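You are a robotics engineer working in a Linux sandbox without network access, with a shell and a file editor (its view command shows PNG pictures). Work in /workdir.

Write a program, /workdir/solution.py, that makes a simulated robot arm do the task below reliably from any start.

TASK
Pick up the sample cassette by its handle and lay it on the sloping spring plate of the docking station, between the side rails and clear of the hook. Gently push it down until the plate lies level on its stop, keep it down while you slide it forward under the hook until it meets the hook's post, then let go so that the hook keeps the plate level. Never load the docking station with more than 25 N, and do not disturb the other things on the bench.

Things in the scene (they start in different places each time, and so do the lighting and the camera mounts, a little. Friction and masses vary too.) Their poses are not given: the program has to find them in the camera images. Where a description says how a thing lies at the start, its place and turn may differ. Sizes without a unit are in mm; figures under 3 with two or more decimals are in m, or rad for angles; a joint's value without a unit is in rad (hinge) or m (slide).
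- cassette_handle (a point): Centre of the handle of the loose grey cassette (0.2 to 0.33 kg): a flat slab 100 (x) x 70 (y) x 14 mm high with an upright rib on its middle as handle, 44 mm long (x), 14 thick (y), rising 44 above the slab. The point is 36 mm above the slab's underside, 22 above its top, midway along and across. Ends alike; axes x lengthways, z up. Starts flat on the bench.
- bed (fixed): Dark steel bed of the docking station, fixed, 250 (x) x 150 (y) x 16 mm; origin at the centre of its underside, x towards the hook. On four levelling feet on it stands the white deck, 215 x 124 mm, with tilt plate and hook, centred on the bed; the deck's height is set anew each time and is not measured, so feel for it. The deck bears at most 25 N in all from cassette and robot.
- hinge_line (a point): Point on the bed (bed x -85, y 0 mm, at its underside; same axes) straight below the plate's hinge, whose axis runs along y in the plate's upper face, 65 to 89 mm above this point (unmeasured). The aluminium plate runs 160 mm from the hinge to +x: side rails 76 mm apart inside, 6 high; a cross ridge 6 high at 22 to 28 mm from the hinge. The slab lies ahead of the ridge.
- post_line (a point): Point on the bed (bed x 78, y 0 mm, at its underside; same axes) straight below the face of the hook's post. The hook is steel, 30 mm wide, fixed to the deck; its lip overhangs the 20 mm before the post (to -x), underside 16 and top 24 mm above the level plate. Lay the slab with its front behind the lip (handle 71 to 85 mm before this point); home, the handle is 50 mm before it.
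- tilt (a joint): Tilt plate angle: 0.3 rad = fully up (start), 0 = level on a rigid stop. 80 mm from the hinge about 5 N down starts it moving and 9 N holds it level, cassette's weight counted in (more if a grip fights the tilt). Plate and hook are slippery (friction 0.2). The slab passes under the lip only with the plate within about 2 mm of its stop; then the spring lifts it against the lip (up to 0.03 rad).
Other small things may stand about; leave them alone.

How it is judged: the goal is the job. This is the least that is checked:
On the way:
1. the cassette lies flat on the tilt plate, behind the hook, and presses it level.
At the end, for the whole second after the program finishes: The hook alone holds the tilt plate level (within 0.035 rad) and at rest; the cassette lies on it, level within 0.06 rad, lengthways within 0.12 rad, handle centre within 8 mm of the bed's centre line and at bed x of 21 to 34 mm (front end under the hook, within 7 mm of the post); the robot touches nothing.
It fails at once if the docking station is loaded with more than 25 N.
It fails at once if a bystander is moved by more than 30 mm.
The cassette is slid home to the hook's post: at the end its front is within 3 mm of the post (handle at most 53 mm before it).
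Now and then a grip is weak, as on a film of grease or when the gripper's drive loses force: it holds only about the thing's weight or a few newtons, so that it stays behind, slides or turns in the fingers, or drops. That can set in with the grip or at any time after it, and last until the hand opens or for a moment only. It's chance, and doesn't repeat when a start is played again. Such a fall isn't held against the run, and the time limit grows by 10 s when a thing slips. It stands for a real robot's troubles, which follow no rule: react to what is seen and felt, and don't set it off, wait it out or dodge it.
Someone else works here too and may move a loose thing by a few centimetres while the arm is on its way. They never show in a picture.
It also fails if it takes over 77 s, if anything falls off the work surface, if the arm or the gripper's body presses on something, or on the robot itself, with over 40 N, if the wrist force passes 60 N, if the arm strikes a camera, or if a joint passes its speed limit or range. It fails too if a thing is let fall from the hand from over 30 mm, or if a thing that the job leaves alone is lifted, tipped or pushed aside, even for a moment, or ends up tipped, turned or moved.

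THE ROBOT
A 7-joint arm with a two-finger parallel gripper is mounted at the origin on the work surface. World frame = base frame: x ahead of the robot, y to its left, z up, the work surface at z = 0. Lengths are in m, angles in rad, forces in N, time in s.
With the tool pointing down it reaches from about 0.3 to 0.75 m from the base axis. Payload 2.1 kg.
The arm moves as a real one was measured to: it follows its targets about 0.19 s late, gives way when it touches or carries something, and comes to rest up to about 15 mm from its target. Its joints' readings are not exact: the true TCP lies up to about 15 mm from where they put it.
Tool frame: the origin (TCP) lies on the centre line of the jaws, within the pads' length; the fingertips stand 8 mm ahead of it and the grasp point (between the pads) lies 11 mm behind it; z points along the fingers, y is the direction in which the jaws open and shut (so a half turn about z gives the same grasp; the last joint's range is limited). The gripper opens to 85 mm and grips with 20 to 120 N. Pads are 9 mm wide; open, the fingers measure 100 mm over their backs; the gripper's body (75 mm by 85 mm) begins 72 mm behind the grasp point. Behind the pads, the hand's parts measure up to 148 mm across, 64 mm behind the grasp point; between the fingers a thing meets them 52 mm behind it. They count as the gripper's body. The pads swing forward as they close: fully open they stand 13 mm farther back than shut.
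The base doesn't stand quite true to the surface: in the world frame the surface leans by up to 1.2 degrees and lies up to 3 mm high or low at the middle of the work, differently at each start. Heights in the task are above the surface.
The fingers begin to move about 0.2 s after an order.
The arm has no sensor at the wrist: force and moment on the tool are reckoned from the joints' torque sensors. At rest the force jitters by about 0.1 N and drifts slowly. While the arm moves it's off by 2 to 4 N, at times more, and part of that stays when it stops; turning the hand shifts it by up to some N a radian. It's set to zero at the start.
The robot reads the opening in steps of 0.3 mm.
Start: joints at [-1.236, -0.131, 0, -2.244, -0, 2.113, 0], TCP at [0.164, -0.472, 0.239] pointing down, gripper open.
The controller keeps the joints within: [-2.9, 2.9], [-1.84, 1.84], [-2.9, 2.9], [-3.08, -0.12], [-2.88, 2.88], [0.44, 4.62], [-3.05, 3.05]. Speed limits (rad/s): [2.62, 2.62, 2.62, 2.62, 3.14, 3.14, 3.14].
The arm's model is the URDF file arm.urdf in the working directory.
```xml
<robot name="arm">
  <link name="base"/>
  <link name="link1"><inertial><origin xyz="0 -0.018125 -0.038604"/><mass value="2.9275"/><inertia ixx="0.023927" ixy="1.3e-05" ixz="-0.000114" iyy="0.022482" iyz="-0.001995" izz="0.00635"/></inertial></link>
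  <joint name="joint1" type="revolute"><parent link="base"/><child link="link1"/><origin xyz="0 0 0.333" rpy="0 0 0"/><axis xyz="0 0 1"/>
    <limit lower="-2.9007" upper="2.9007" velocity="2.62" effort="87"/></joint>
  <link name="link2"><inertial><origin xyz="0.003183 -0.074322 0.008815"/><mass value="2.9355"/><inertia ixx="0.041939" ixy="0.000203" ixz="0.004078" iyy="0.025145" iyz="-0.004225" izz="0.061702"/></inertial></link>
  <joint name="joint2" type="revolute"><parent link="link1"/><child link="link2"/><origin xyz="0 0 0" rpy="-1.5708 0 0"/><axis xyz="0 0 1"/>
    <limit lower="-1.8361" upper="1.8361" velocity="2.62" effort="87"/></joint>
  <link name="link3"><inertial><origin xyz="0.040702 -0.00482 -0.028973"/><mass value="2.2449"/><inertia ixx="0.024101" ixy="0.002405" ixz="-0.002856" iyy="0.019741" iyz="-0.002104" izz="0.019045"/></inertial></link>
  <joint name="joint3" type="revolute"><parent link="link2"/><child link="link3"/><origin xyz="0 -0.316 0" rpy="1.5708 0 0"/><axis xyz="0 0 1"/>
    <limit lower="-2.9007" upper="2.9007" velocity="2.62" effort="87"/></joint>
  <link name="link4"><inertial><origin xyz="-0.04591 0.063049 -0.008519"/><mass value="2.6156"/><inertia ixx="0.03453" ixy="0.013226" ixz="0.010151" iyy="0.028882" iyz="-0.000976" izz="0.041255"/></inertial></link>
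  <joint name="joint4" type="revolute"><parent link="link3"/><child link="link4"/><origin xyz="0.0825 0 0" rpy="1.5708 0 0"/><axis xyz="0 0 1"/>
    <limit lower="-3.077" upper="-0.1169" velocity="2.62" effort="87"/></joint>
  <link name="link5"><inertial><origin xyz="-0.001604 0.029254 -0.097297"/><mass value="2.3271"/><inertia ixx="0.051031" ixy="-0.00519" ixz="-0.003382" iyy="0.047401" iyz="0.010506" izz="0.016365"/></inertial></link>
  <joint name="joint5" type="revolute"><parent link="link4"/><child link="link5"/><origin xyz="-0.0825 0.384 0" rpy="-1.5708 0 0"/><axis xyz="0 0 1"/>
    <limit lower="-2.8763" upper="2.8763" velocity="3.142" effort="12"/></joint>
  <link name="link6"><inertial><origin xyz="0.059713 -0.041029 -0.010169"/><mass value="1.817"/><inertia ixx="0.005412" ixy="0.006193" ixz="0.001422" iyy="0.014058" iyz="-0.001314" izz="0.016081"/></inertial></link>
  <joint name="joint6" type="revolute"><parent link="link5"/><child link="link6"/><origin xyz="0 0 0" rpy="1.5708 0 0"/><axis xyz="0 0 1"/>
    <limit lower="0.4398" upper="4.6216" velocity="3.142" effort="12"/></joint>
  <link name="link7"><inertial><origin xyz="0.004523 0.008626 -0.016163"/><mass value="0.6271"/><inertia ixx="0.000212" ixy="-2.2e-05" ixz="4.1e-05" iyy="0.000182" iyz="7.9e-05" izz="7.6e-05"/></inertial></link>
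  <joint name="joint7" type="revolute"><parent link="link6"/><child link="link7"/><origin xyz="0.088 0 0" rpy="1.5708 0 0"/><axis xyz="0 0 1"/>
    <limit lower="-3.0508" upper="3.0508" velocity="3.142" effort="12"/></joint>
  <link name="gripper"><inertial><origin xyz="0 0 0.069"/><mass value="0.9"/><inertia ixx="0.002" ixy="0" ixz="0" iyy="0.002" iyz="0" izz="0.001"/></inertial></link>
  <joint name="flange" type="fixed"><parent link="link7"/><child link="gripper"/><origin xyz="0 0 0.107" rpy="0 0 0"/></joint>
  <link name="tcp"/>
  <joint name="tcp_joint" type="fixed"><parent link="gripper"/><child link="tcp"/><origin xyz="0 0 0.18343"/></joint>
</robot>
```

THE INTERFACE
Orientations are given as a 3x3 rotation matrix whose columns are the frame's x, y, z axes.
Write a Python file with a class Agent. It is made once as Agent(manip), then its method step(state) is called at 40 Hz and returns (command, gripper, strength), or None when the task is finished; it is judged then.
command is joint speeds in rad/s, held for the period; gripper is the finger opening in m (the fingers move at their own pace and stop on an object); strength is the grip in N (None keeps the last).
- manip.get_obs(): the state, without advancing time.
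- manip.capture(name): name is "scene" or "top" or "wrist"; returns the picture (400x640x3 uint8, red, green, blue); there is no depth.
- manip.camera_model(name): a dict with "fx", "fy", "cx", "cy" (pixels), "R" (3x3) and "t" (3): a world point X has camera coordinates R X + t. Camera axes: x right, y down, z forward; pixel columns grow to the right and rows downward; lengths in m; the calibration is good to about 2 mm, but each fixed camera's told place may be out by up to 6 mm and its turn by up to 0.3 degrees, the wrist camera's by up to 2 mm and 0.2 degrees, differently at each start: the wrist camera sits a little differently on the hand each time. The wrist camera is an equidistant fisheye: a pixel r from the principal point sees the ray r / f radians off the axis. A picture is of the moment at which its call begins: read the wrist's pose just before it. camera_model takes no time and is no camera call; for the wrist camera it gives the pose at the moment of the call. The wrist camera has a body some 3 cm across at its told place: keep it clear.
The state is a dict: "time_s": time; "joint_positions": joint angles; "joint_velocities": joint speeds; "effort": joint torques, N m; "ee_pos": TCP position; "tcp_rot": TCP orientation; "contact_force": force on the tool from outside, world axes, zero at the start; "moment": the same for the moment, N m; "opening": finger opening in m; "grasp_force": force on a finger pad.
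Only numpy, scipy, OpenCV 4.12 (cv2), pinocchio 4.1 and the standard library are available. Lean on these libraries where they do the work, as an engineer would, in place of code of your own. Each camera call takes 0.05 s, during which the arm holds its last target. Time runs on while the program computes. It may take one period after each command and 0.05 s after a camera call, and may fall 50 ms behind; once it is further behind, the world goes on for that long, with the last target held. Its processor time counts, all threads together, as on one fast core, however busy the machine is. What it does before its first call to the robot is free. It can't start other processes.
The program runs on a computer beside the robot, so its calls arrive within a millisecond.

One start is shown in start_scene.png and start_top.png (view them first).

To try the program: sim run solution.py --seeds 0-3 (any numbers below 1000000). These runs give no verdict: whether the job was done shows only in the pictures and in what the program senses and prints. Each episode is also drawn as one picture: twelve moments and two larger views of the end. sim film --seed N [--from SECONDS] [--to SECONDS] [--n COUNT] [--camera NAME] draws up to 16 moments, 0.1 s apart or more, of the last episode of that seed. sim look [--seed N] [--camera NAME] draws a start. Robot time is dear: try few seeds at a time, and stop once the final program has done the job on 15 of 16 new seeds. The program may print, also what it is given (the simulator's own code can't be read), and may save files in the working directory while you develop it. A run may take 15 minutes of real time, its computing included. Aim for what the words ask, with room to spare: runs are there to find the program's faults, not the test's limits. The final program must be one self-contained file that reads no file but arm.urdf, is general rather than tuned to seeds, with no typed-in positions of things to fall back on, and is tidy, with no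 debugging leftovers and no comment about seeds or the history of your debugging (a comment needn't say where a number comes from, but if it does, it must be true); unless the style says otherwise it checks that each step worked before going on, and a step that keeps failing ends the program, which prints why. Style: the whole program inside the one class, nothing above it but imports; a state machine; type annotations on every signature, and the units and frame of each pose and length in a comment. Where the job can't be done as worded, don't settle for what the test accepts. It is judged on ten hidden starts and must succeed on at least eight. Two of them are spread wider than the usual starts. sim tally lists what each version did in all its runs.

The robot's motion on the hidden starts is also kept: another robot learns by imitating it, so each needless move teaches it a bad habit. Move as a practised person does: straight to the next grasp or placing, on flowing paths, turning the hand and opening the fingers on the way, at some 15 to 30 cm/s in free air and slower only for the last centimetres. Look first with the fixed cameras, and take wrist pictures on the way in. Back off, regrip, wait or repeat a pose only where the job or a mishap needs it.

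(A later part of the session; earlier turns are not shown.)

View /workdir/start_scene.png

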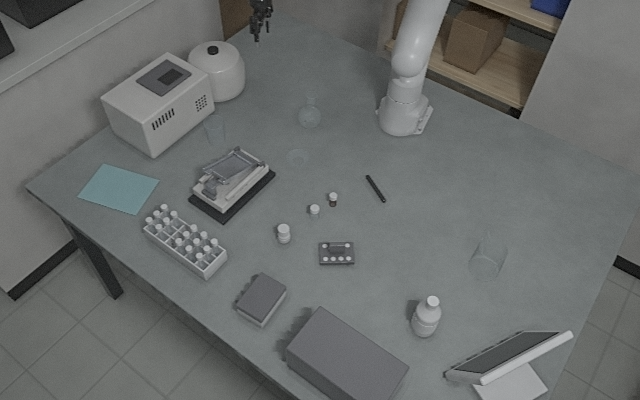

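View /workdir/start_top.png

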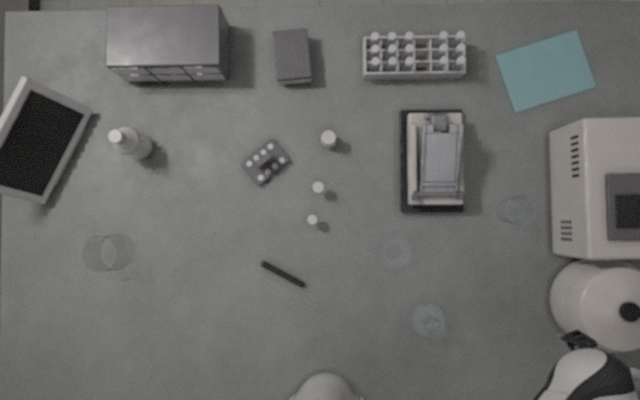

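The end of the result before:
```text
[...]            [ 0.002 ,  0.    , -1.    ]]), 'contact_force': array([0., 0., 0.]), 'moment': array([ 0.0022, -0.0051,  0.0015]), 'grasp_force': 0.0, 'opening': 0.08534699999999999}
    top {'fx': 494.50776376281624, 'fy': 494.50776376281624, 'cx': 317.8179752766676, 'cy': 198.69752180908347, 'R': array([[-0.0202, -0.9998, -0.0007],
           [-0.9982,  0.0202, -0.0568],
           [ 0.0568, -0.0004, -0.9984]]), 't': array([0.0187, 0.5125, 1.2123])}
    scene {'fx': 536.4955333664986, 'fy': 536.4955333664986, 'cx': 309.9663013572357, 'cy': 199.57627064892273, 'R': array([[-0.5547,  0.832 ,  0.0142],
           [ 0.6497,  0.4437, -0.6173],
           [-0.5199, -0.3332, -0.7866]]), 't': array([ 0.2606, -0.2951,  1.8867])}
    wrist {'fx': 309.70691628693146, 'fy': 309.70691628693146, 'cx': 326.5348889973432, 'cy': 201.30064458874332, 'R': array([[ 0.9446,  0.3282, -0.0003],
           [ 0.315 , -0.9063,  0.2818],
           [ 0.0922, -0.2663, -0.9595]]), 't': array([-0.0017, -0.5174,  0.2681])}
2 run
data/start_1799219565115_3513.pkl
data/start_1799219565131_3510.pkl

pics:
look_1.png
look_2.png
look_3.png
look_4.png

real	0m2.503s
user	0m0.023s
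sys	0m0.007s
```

```bash
cd /workdir; mv data/start_1799219565115_3513.pkl data/a.pkl; mv data/start_1799219565131_3510.pkl data/b.pkl
python3 - <<'E'
import pickle,numpy as np,os
for f in 'ab':
    d=pickle.load(open(f'data/{f}.pkl','rb'))
    s=0 if abs(d['top'][0]['t'][0]+0.0026)<1e-3 else 1
    os.rename(f'data/{f}.pkl',f'data/start_{s}.pkl')
d=pickle.load(open('data/start_0.pkl','rb'))
c=d['top'][0]
def bp(u,v,z):
    o=-c['R'].T@c['t']; r=c['R'].T@np.array([(u-c['cx'])/c['fx'],(v-c['cy'])/c['fy'],1]); return o+r*(z-o[2])/r[2]
print(bp(186,188,.014),bp(169,184,.014),bp(199,176,.014)); print([bp(*p,.016) for p in [(398,160),(461,170),(438,271),(376,259)]])
w=d['wrist'][0];o=d['obs']
print(o['tcp_rot'].T@(-w['R'].T@w['t']-o['ee_pos']), o['tcp_rot'].T@w['R'].T)
for k in ['top','scene']: print(-d[k][0]['R'].T@d[k][0]['t'])
E
```

```text
[0.54548422 0.31664171 0.014     ] [0.55567666 0.35856552 0.014     ] [0.57479771 0.28491799 0.014     ]
[array([ 0.6098708 , -0.20348557,  0.016     ]), array([ 0.58395759, -0.35668384,  0.016     ]), array([ 0.33947534, -0.29509446,  0.016     ]), array([ 0.36927488, -0.14612803,  0.016     ])]
[-0.0793443  -0.00150671 -0.16296621] [[ 7.37989504e-04  9.60020657e-01  2.79928195e-01]
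 [-9.99999688e-01  6.29255234e-04  4.78305698e-04]
 [ 2.83037068e-04 -2.79928461e-01  9.60020821e-01]]
[ 0.44049353 -0.01667048  1.21990503]
[1.29323831 0.54758781 1.35903929]
```

```bash
cd /workdir; cat > probe1.py <<'E'
import numpy as np, pickle, pinocchio as pin
from scipy.spatial.transform import Rotation as Rot
class Agent:
    def __init__(s, manip):
        s.m=manip; s.model=pin.buildModelFromUrdf('arm.urdf'); s.d=s.model.createData(); s.f=s.model.getFrameId('tcp')
        s.log=[]; s.pics=[]; s.g=s.run(); s.qt=None; s.grip=0.085
    def ik(s,p,R,q):
        q=q.copy()
        for _ in range(100):
            J=pin.computeFrameJacobian(s.model,s.d,q,s.f,pin.LOCAL_WORLD_ALIGNED); pin.framesForwardKinematics(s.model,s.d,q); M=s.d.oMf[s.f]
            e=np.r_[p-M.translation,pin.log3(R@M.rotation.T)]
            J[:,2]=0
            q+=0.5*np.linalg.pinv(J,1e-3)@e
        return q
    def go(s,p,yaw,pitch,T,wait=0.8,pic=True):
        R=Rot.from_euler('ZY',[yaw,-pitch]).as_matrix()@np.diag([1,-1,-1.])
        q0=s.qt.copy(); q1=s.ik(np.array(p),R,q0); n=int(T*40)
        for i in range(1,n+1):
            u=i/n; u=10*u**3-15*u**4+6*u**5
            q=q0+u*(q1-q0); v=(q-s.qt)*40; s.qt=q
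            yield v
        for i in range(int(wait*40)): yield np.zeros(7)
        print(np.round(p,3),np.round((s.st['ee_pos']-p)*1000,1),np.round(s.st['joint_positions']-s.qt,4),np.round(s.st['contact_force'],1))
        if pic:
            s.pics.append((s.m.get_obs(),s.m.camera_model('wrist'),s.m.capture('wrist')))
    def run(s):
        D=np.array([0.4756,-0.250,0]); y=-0.24; ex=np.array([np.cos(y),np.sin(y),0]); ez=np.array([0,0,1.]); ey=np.cross(ez,ex)
        yield from s.go(D+0.28*ez,y,0,2)
        yield from s.go(D+0.20*ez-0.02*ex,y,0.3,1.2)
        yield from s.go(D+0.19*ez+0.08*ex,y,0,1.2)
        yield from s.go(D+0.19*ez+0.03*ey,y+1.57,0.3,2)
        yield from s.go(D+0.19*ez-0.02*ey,y-1.57,0.3,3)
        yield from s.go(D+0.2*ez+0.02*ex,y-2.7,0.1,2)
        C=np.array([0.545,0.317,0]); y=-1.317
        yield from s.go(C+0.22*ez,y,0,3)
        yield from s.go(C+0.12*ez,y,0,1)
        yield from s.go(C+0.08*ez,y,0,1)
        s.grip=0.04
        yield from s.go(C+0.09*ez+[0.01,-0.06,0],y,0,1)
        s.grip=0.014
        yield from s.go(C+0.09*ez+[-0.03,0,0],y+1.3,0.2,1.5)
    def step(s,st):
        s.st=st
        if s.qt is None: s.qt=st['joint_positions'].copy()
        s.log.append((dict(st),s.qt.copy()))
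        v=next(s.g,None)
        if v is None:
            pickle.dump((s.log,s.pics),open('data/p1.pkl','wb')); return None
        return v,s.grip,40
E
time sim run probe1.py --seeds 0
python3 -c "
import pickle,cv2,numpy as np
log,pics=pickle.load(open('data/p1.pkl','rb'))
ims=[p[2][...,::-1] for p in pics]; ims+= [ims[0]*0]*(12-len(ims))
cv2.imwrite('/tmp/z.png',np.vstack([np.hstack(ims[i*3:i*3+3]) for i in range(4)]))"
```

View /tmp/z.png

```text
seed 0: ran (29.55 s)
  peaks (forces smoothed over 0.04 s; joint_speed as a share of its limit): {'wrist_N': 1.14, 'joint_speed': 0.63}
  printed:
    [ 0.476 -0.25   0.28 ] [ 2.8  0.1 -0.6] [-0.0105 -0.0094  0.0132 -0.0177 -0.      0.0296  0.0134] [-6.6 -0.7 -2.4]
    [ 0.456 -0.245  0.2  ] [ 4.9 -0.6 -1.2] [ 0.0037  0.0235  0.0014  0.0296 -0.0242 -0.0222  0.0271] [-6.4 -1.4 -3.3]
    [ 0.553 -0.269  0.19 ] [ 3.5  0.8 -0.8] [-0.0044 -0.0056  0.0019 -0.015   0.0199  0.029  -0.0245] [-7.1 -1.1 -1.2]
    [ 0.483 -0.221  0.19 ] [ 8.4 -5.6 -4. ] [ 0.007   0.0261  0.0016  0.0244 -0.0198  0.0144  0.0223] [ -7.  -12.3  -2.4]
    [ 0.471 -0.269  0.19 ] [ 2.7 -2.  -1.7] [-0.0039  0.0266  0.0018  0.0353  0.0194 -0.029  -0.0262] [ 3.4 -1.1 -2.6]
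    [ 0.495 -0.255  0.2  ] [ 0.2 -1.2 -0.6] [ 0.0042 -0.0096  0.0001 -0.0179 -0.0182  0.0236 -0.0079] [ 4.5 -8.7 -2.1]
    [0.545 0.317 0.22 ] [ 2.7 -3.9 -0.4] [-0.0129 -0.0112  0.0133 -0.021  -0.0238  0.0254  0.0189] [ 0.4  0.4 -0.7]
    [0.545 0.317 0.12 ] [ 1.2 -3.8 -1.2] [-0.0129  0.0113  0.0125  0.0186 -0.0235 -0.0252  0.0187] [-0.3  1.5 -0.5]
    [0.545 0.317 0.08 ] [ 0.5 -3.8  1.6] [-0.0129  0.0038  0.012   0.0153 -0.0234 -0.0284  0.0187] [-0.6  0.2 -0.5]
    [0.555 0.257 0.09 ] [ 5.2 -3.2 -2.4] [-0.0014  0.0242 -0.0011  0.0361 -0.0234 -0.0305  0.0203] [ 0.1  0.5 -1.5]
    [0.515 0.317 0.09 ] [ 4.7  1.1 -2.9] [-0.005   0.023   0.0032  0.033   0.0135 -0.0255  0.0028] [-7.3 -2.5 -2. ]
seed 0 drawn, picture: /workdir/pics/film_3_0.png
1 run

real	0m21.796s
user	0m0.024s
sys	0m0.004s
```

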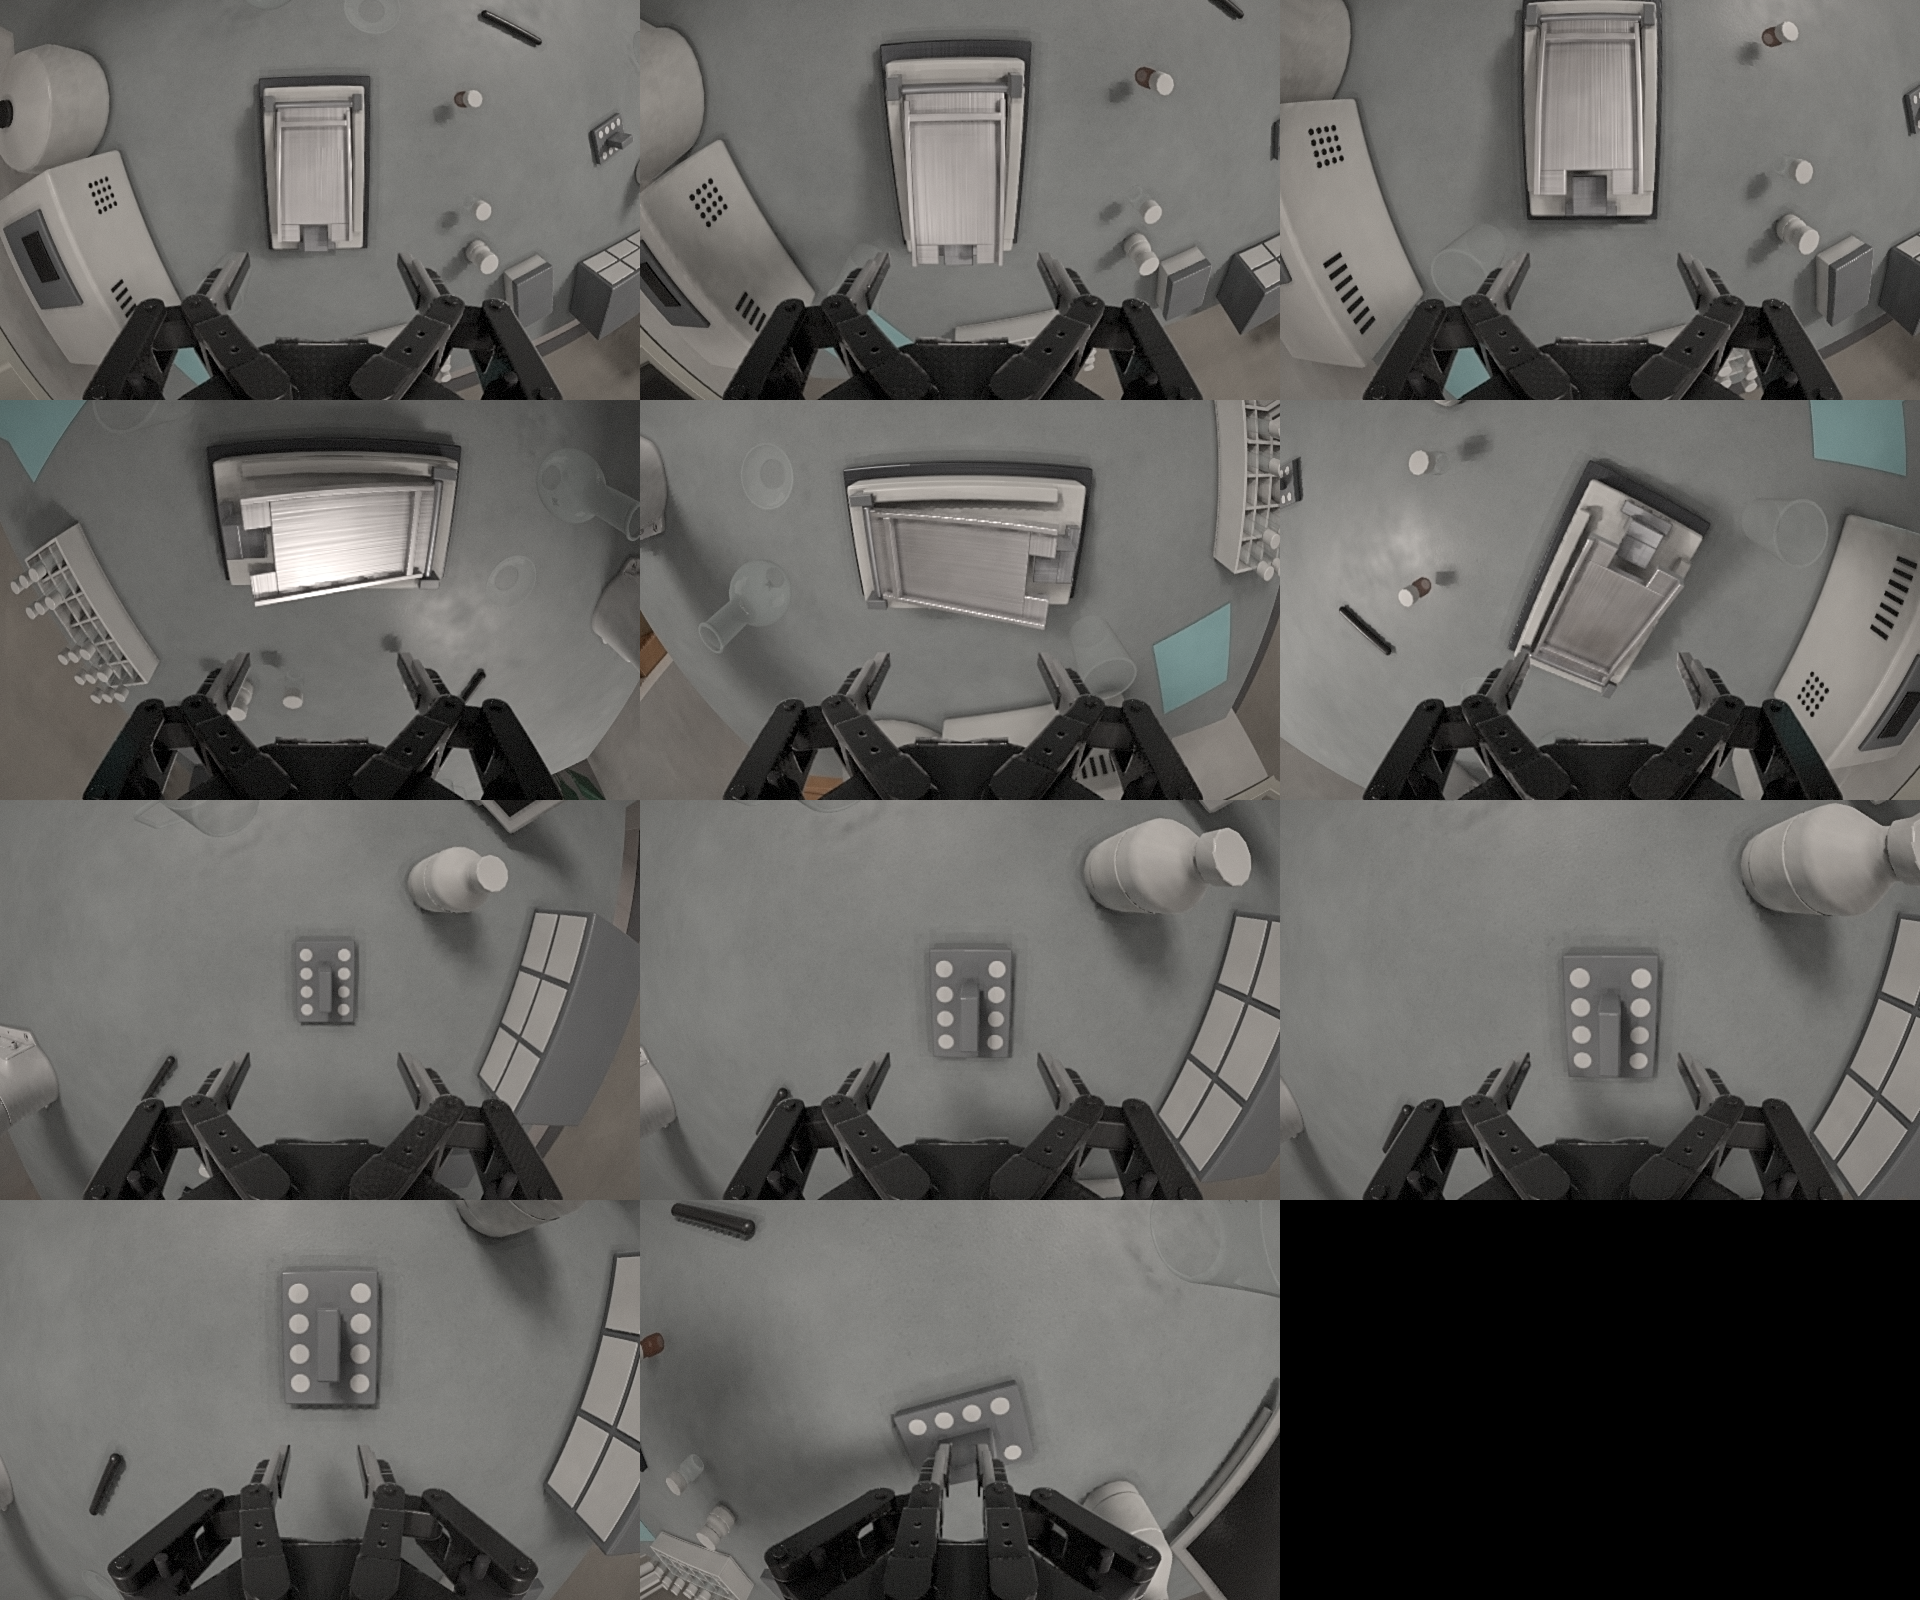

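```bash
cd /workdir; cat > plot.py <<'E'
import cv2,numpy as np
COL=[(0,0,220),(0,150,0),(220,0,0),(0,160,220),(200,0,200),(180,180,0),(0,0,0),(120,120,120)]
def plot(t,panels,fn='/tmp/z.png',W=1700,H=200):
    out=[]
    for name,Y in panels:
        Y=np.asarray(Y,float); Y=Y.reshape(len(t),-1)
        im=np.full((H,W,3),255,np.uint8); lo,hi=np.nanmin(Y),np.nanmax(Y); hi+=1e-9
        st=10**np.floor(np.log10((hi-lo)/2)); st*= 1 if (hi-lo)/st<8 else 2
        fy=lambda y:(H-8-(y-lo)/(hi-lo)*(H-16)); fx=lambda x:60+(x-t[0])/(t[-1]-t[0])*(W-70)
        for g in np.arange(np.ceil(lo/st)*st,hi,st):
            cv2.line(im,(60,int(fy(g))),(W,int(fy(g))),(225,225,225)); cv2.putText(im,f'{g:.4g}' if abs(g)>1e-9 else '0',(2,int(fy(g))+4),0,.4,(0,0,0))
        for g in np.arange(np.ceil(t[0]),t[-1]):
            cv2.line(im,(int(fx(g)),0),(int(fx(g)),H),(225,225,225)); cv2.putText(im,f'{g:.0f}',(int(fx(g)),H-2),0,.35,(0,0,0))
        for k in range(Y.shape[1]):
            ok=np.isfinite(Y[:,k])
            cv2.polylines(im,[np.c_[fx(t[ok]),fy(Y[ok,k])].astype(np.int32)],False,COL[k%8],1,cv2.LINE_AA)
        cv2.putText(im,name,(70,14),0,.5,(0,0,0)); im[-1]=0; out.append(im)
    cv2.imwrite(fn,np.vstack(out))
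E
python3 - <<'E'
import pickle,numpy as np,pinocchio as pin
from plot import plot
log,pics=pickle.load(open('data/p1.pkl','rb'))
g=lambda k:np.array([l[0][k] for l in log]); qt=np.array([l[1] for l in log]); t=g('time_s')
m=pin.buildModelFromUrdf('arm.urdf');d=m.createData();f=m.getFrameId('tcp')
q=g('joint_positions')
grav=np.array([pin.computeGeneralizedGravity(m,d,x).copy() for x in q])
tau=np.array([pin.computeFrameJacobian(m,d,x,f,pin.LOCAL_WORLD_ALIGNED).T@np.r_[F,M] for x,F,M in zip(q,g('contact_force'),g('moment'))])
def fk(x): pin.framesForwardKinematics(m,d,x); return d.oMf[f].translation.copy()
pt=np.array([fk(x) for x in qt])
plot(t,[('qd',g('joint_velocities')),('qt-q',qt-q),('pt-p mm',(pt-g('ee_pos'))*1e3),('F',g('contact_force')),('M',g('moment')),('effort-grav',g('effort')-grav),('JtF',tau),('open',g('opening'))],H=220)
E
```

View /tmp/z.png

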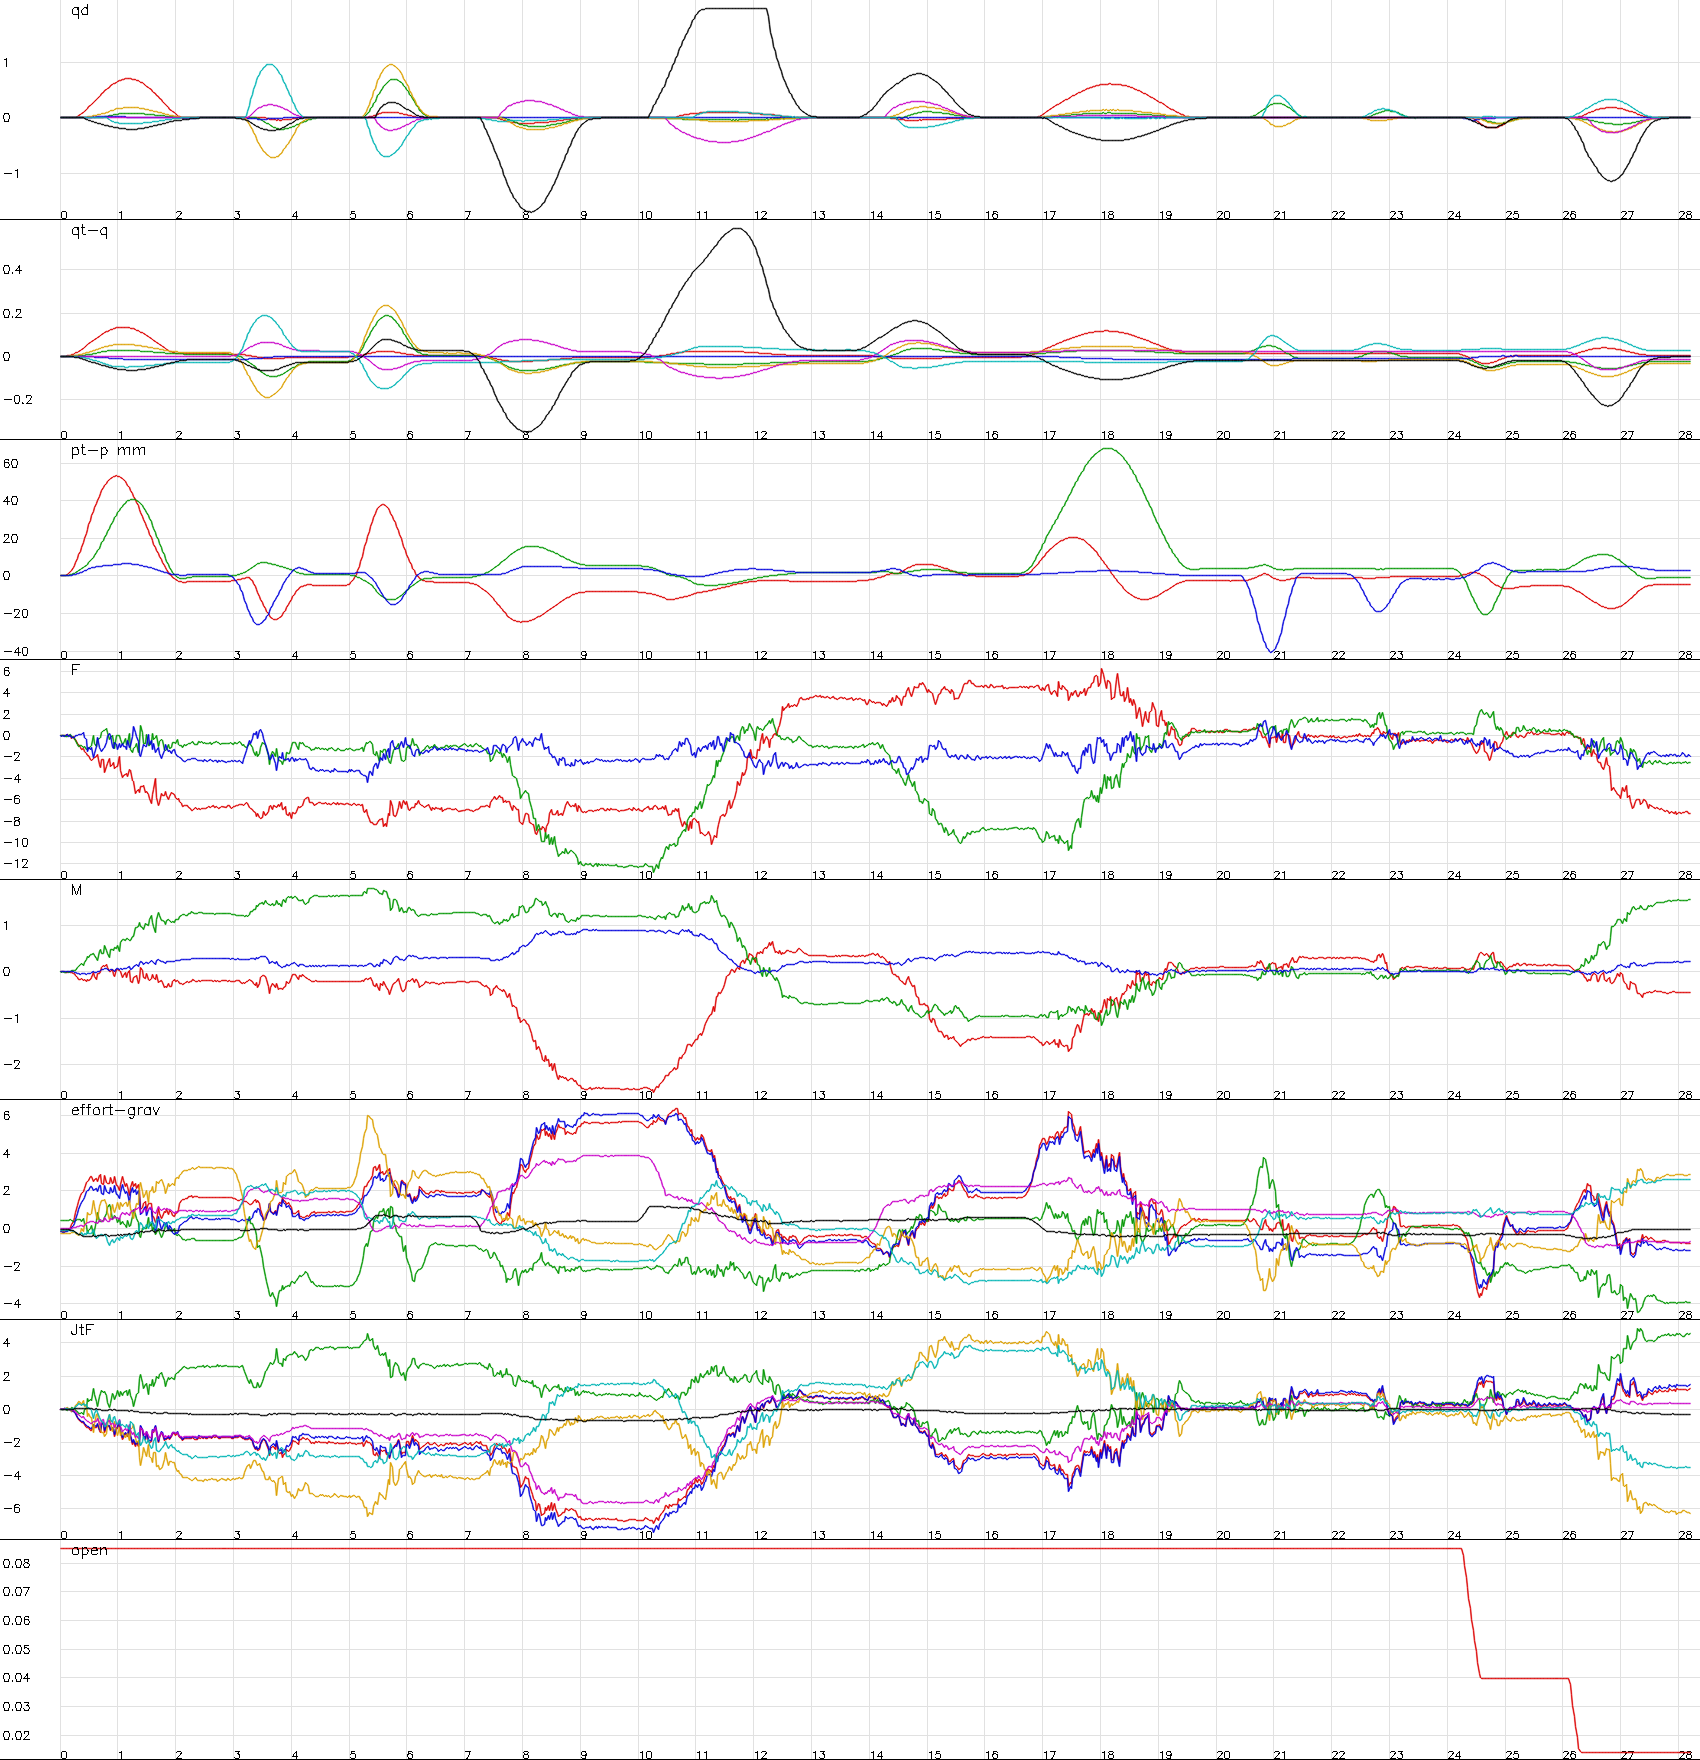

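```bash
cd /workdir; cat > ident.py <<'E'
import pickle,numpy as np,pinocchio as pin
from plot import plot
from scipy.signal import savgol_filter as sg
from scipy.optimize import least_squares
np.set_printoptions(precision=3,suppress=True,linewidth=150)
log,pics=pickle.load(open('data/p1.pkl','rb'))
g=lambda k:np.array([l[0][k] for l in log]); qt=np.array([l[1] for l in log]); t=g('time_s')
m=pin.buildModelFromUrdf('arm.urdf');d=m.createData()
q=g('joint_positions'); qd=sg(g('joint_velocities'),7,2,axis=0); qdd=sg(g('joint_velocities'),9,2,deriv=1,delta=.025,axis=0)
vt=np.gradient(qt,.025,axis=0)
Js={n:np.array([pin.computeFrameJacobian(m,d,x,m.getFrameId(n),pin.LOCAL_WORLD_ALIGNED).copy() for x in q]) for n in ['tcp','gripper']}
dyn=np.array([pin.rnea(m,d,a,b,c).copy()-pin.computeGeneralizedGravity(m,d,a) for a,b,c in zip(q,qd,qdd)])
ok=~((t>10.5)&(t<13))
mov=(np.abs(qd)>0.02)&ok[:,None]
for n,J in Js.items():
    A=np.einsum('nij,nik->njk',J[:,:3],J[:,:3]);B=np.einsum('nij,nik->njk',J[:,3:],J[:,3:])
    mv=lambda A,x:np.einsum('nij,nj->ni',A,x)
    def tau(p):
        e=qt-q-p[0]*vt
        return p[1:8]*e+750*mv(A,e)+p[8]*mv(B,e)-p[9:16]*qd-p[16]*mv(A,qd)-p[17]*mv(B,qd)-p[18]*dyn
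    def res(p): return (tau(p)-p[19:26]*np.sign(qd)-p[26:33])[mov]
    p0=np.r_[0,40,30,50,25,35,25,10,15,4,6,5,5,3,2,1,37,2,1,np.ones(7),np.zeros(7)]
    r=least_squares(lambda p:np.r_[res(p),0.05*(p-p0)/(np.abs(p0)+.5)],p0); p=r.x
    print(n,np.std(res(p)),'delay',p[0],'Kq',p[1:8],'Kr',p[8],'D',p[9:18],'m',p[18],'fr',p[19:26],'off',p[26:])
T=tau(p)
plot(t[ok],[(f'j{j+1}',np.c_[T[:,j],p[19+j]*np.sign(qd[:,j])*mov[:,j]][ok]) for j in range(7)])
E
python3 ident.py
```

View /tmp/z.png

```text
tcp 0.4446103531569645 delay 0.08673166900836983 Kq [-182.083   28.159  -58.711  -20.141  -45.208   85.523   -1.118] Kr -18.568935100665534 D [-23.533   7.121 -41.649  -1.073  -3.211   4.565  -0.129  82.994  -2.105] m 1.088373835291751 fr [-0.701  0.581 -0.937  0.178 -1.347  2.513 -0.199] off [ 0.268 -0.517 -0.927 -0.541 -0.214 -0.286 -0.087]
gripper 0.26312531742512385 delay 0.05664965229664316 Kq [-12.741  15.24  -25.48   15.238  18.493  33.124   9.752] Kr 17.412682413804006 D [ -5.132   6.331 -23.53    4.146   2.032   2.774   1.215  90.523   2.589] m 1.6729109935952144 fr [1.092 1.137 0.326 0.918 0.546 1.064 0.353] off [-0.11  -0.547 -0.788 -0.367  0.067 -0.1    0.084]
```

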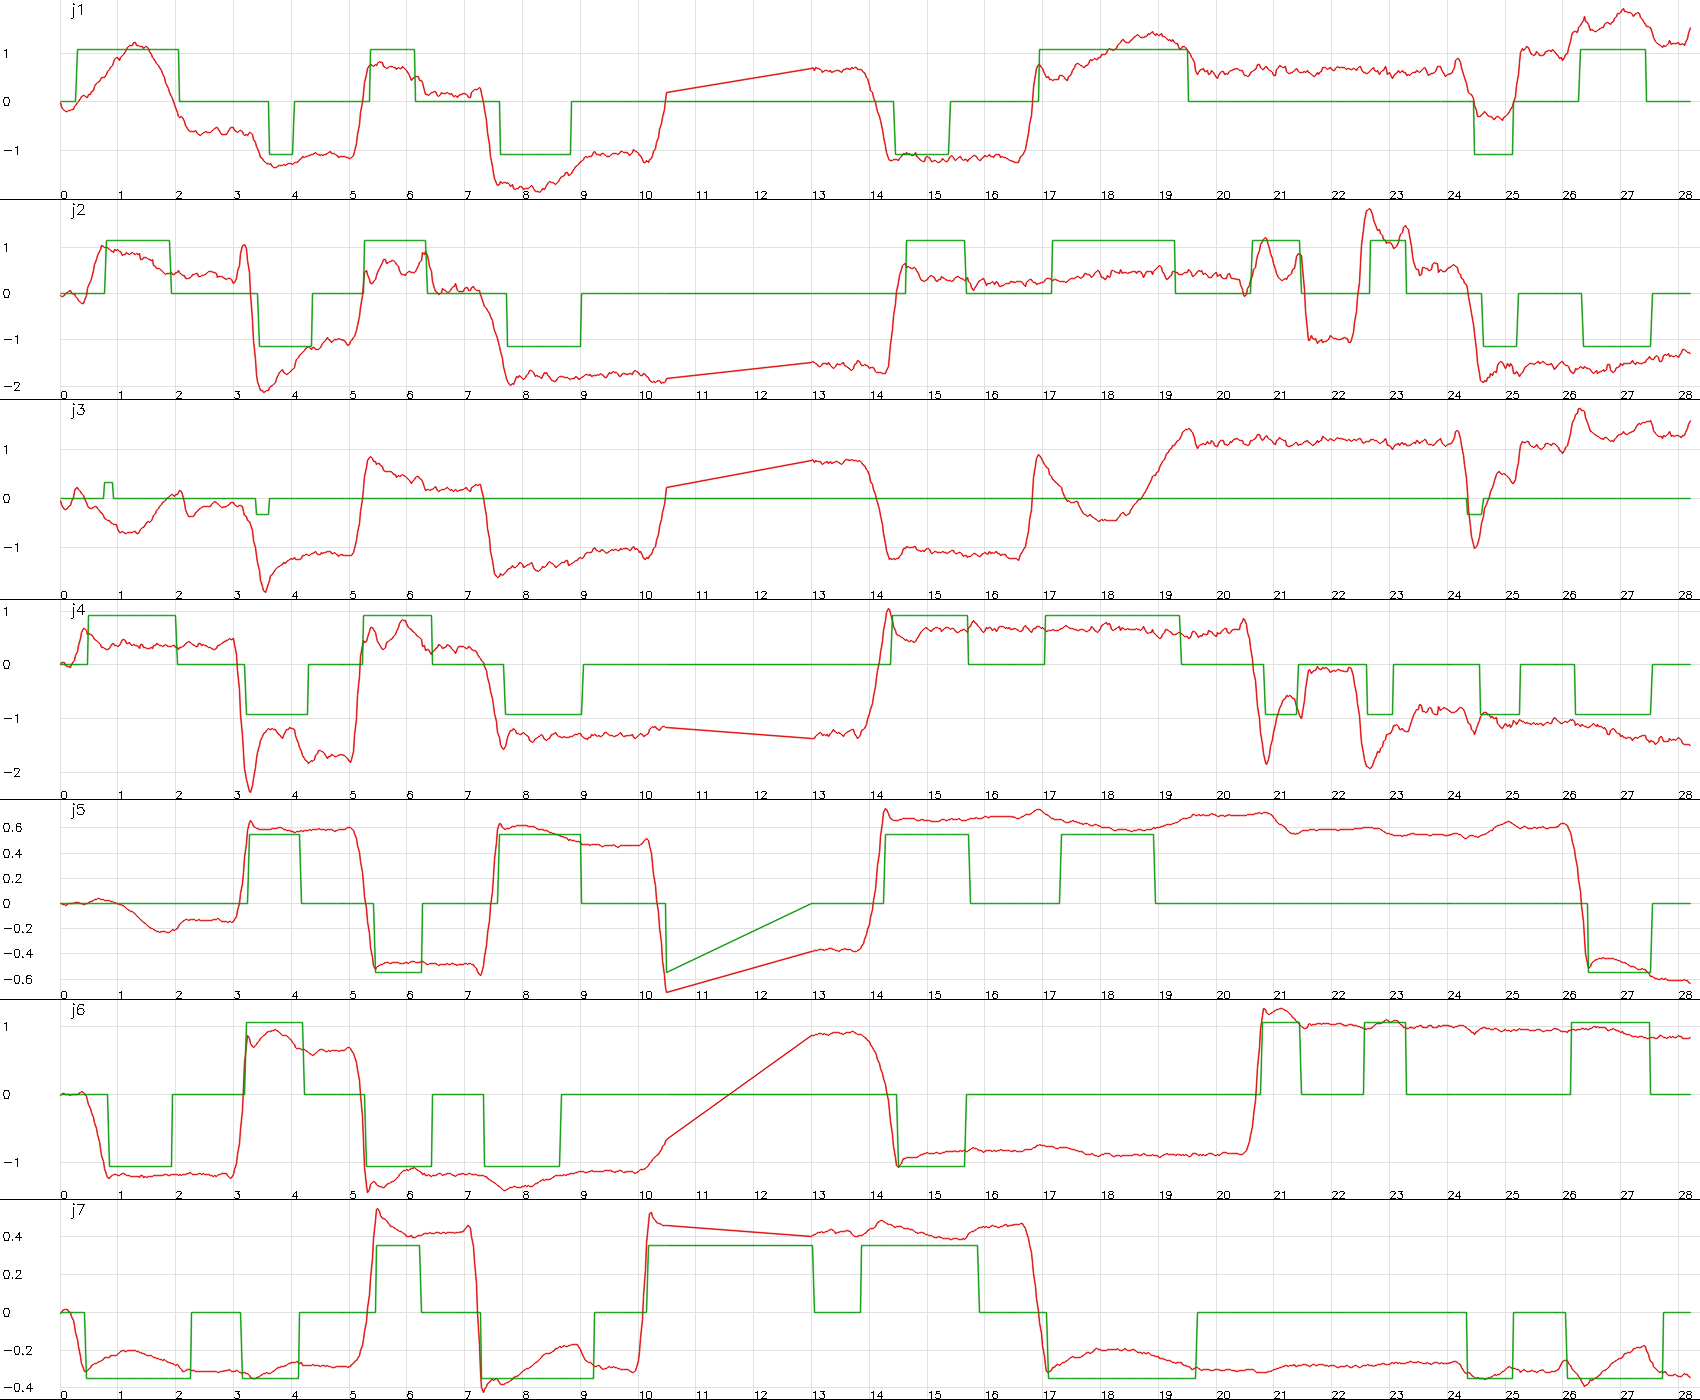

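```bash
cd /workdir; cat > ident.py <<'E'
import pickle,numpy as np,pinocchio as pin
from plot import plot
from scipy.signal import savgol_filter as sg
from scipy.optimize import least_squares
np.set_printoptions(precision=3,suppress=True,linewidth=150)
log,pics=pickle.load(open('data/p1.pkl','rb'))
g=lambda k:np.array([l[0][k] for l in log]); qt=np.array([l[1] for l in log]); t=g('time_s')
m=pin.buildModelFromUrdf('arm.urdf');d=m.createData()
q=g('joint_positions'); qd=sg(g('joint_velocities'),7,2,axis=0); qdd=sg(g('joint_velocities'),9,2,deriv=1,delta=.025,axis=0)
vt=np.gradient(qt,.025,axis=0)
Js={n:np.array([pin.computeFrameJacobian(m,d,x,m.getFrameId(n),pin.LOCAL_WORLD_ALIGNED).copy() for x in q]) for n in ['tcp','gripper']}
dyn=np.array([pin.rnea(m,d,a,b,c).copy()-pin.computeGeneralizedGravity(m,d,a) for a,b,c in zip(q,qd,qdd)])
ok=~((t>10.5)&(t<13))
mov=(np.abs(qd)>0.012)&ok[:,None]
Kq=np.array([40,30,50,25,35,25,10.]);Dq=np.array([4,6,5,5,3,2,1.])
for n,J in Js.items():
    A=np.einsum('nij,nik->njk',J[:,:3],J[:,:3]);B=np.einsum('nij,nik->njk',J[:,3:],J[:,3:])
    mv=lambda A,x:np.einsum('nij,nj->ni',A,x)
    def tau(p):
        e=np.array([np.interp(t-p[0],t,qt[:,j]) for j in range(7)]).T-q
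        return Kq*e+p[1]*mv(A,e)+p[2]*mv(B,e)-p[3:10]*qd-p[10]*mv(A,qd)-p[11]*mv(B,qd)-dyn-p[26:33]*qdd
    def res(p): return (tau(p)-p[12:19]*np.sign(qd)-p[19:26])[mov]
    p0=np.r_[0.02,400,15,Dq,37,2,np.ones(7),np.zeros(7),np.ones(7)*.1]
    r=least_squares(lambda p:np.r_[res(p),0.05*(p-p0)/(np.abs(p0)+.5)],p0,x_scale=np.abs(p0)+.1); p=r.x
    print(n,np.std(res(p)),'delay',p[0],'Kx',p[1:3],'D',p[3:12],'fr',p[12:19],'off',p[19:26],'arm',p[26:])
T=tau(p)
plot(t[ok],[(f'j{j+1}',np.c_[T[:,j],p[12+j]*np.sign(qd[:,j])*mov[:,j]][ok]) for j in range(7)])
E
python3 ident.py
```

View /tmp/z.png

```text
tcp 0.19906601227734302 delay 0.03446417856850653 Kx [154.92    0.085] D [  6.607   5.914 -10.417   5.744   4.398   2.491   1.601  18.038  -0.03 ] fr [ 0.268  0.627 -0.02   0.683  0.821  0.795  0.191] off [ 0.234 -0.259 -0.286 -0.264  0.098 -0.045 -0.023] arm [-0.546 -0.188  1.157  0.157  0.187  0.161  0.065]
gripper 0.13430655395516655 delay 0.04821952310085937 Kx [290.639   8.204] D [ 6.018  7.132 -5.003  5.627  4.298  2.473  1.407 30.269  1.239] fr [0.708 0.87  0.407 0.801 0.81  0.756 0.276] off [ 0.059 -0.391 -0.272 -0.268  0.083 -0.024  0.024] arm [-0.108  0.139  0.602  0.169  0.173  0.118  0.076]
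```

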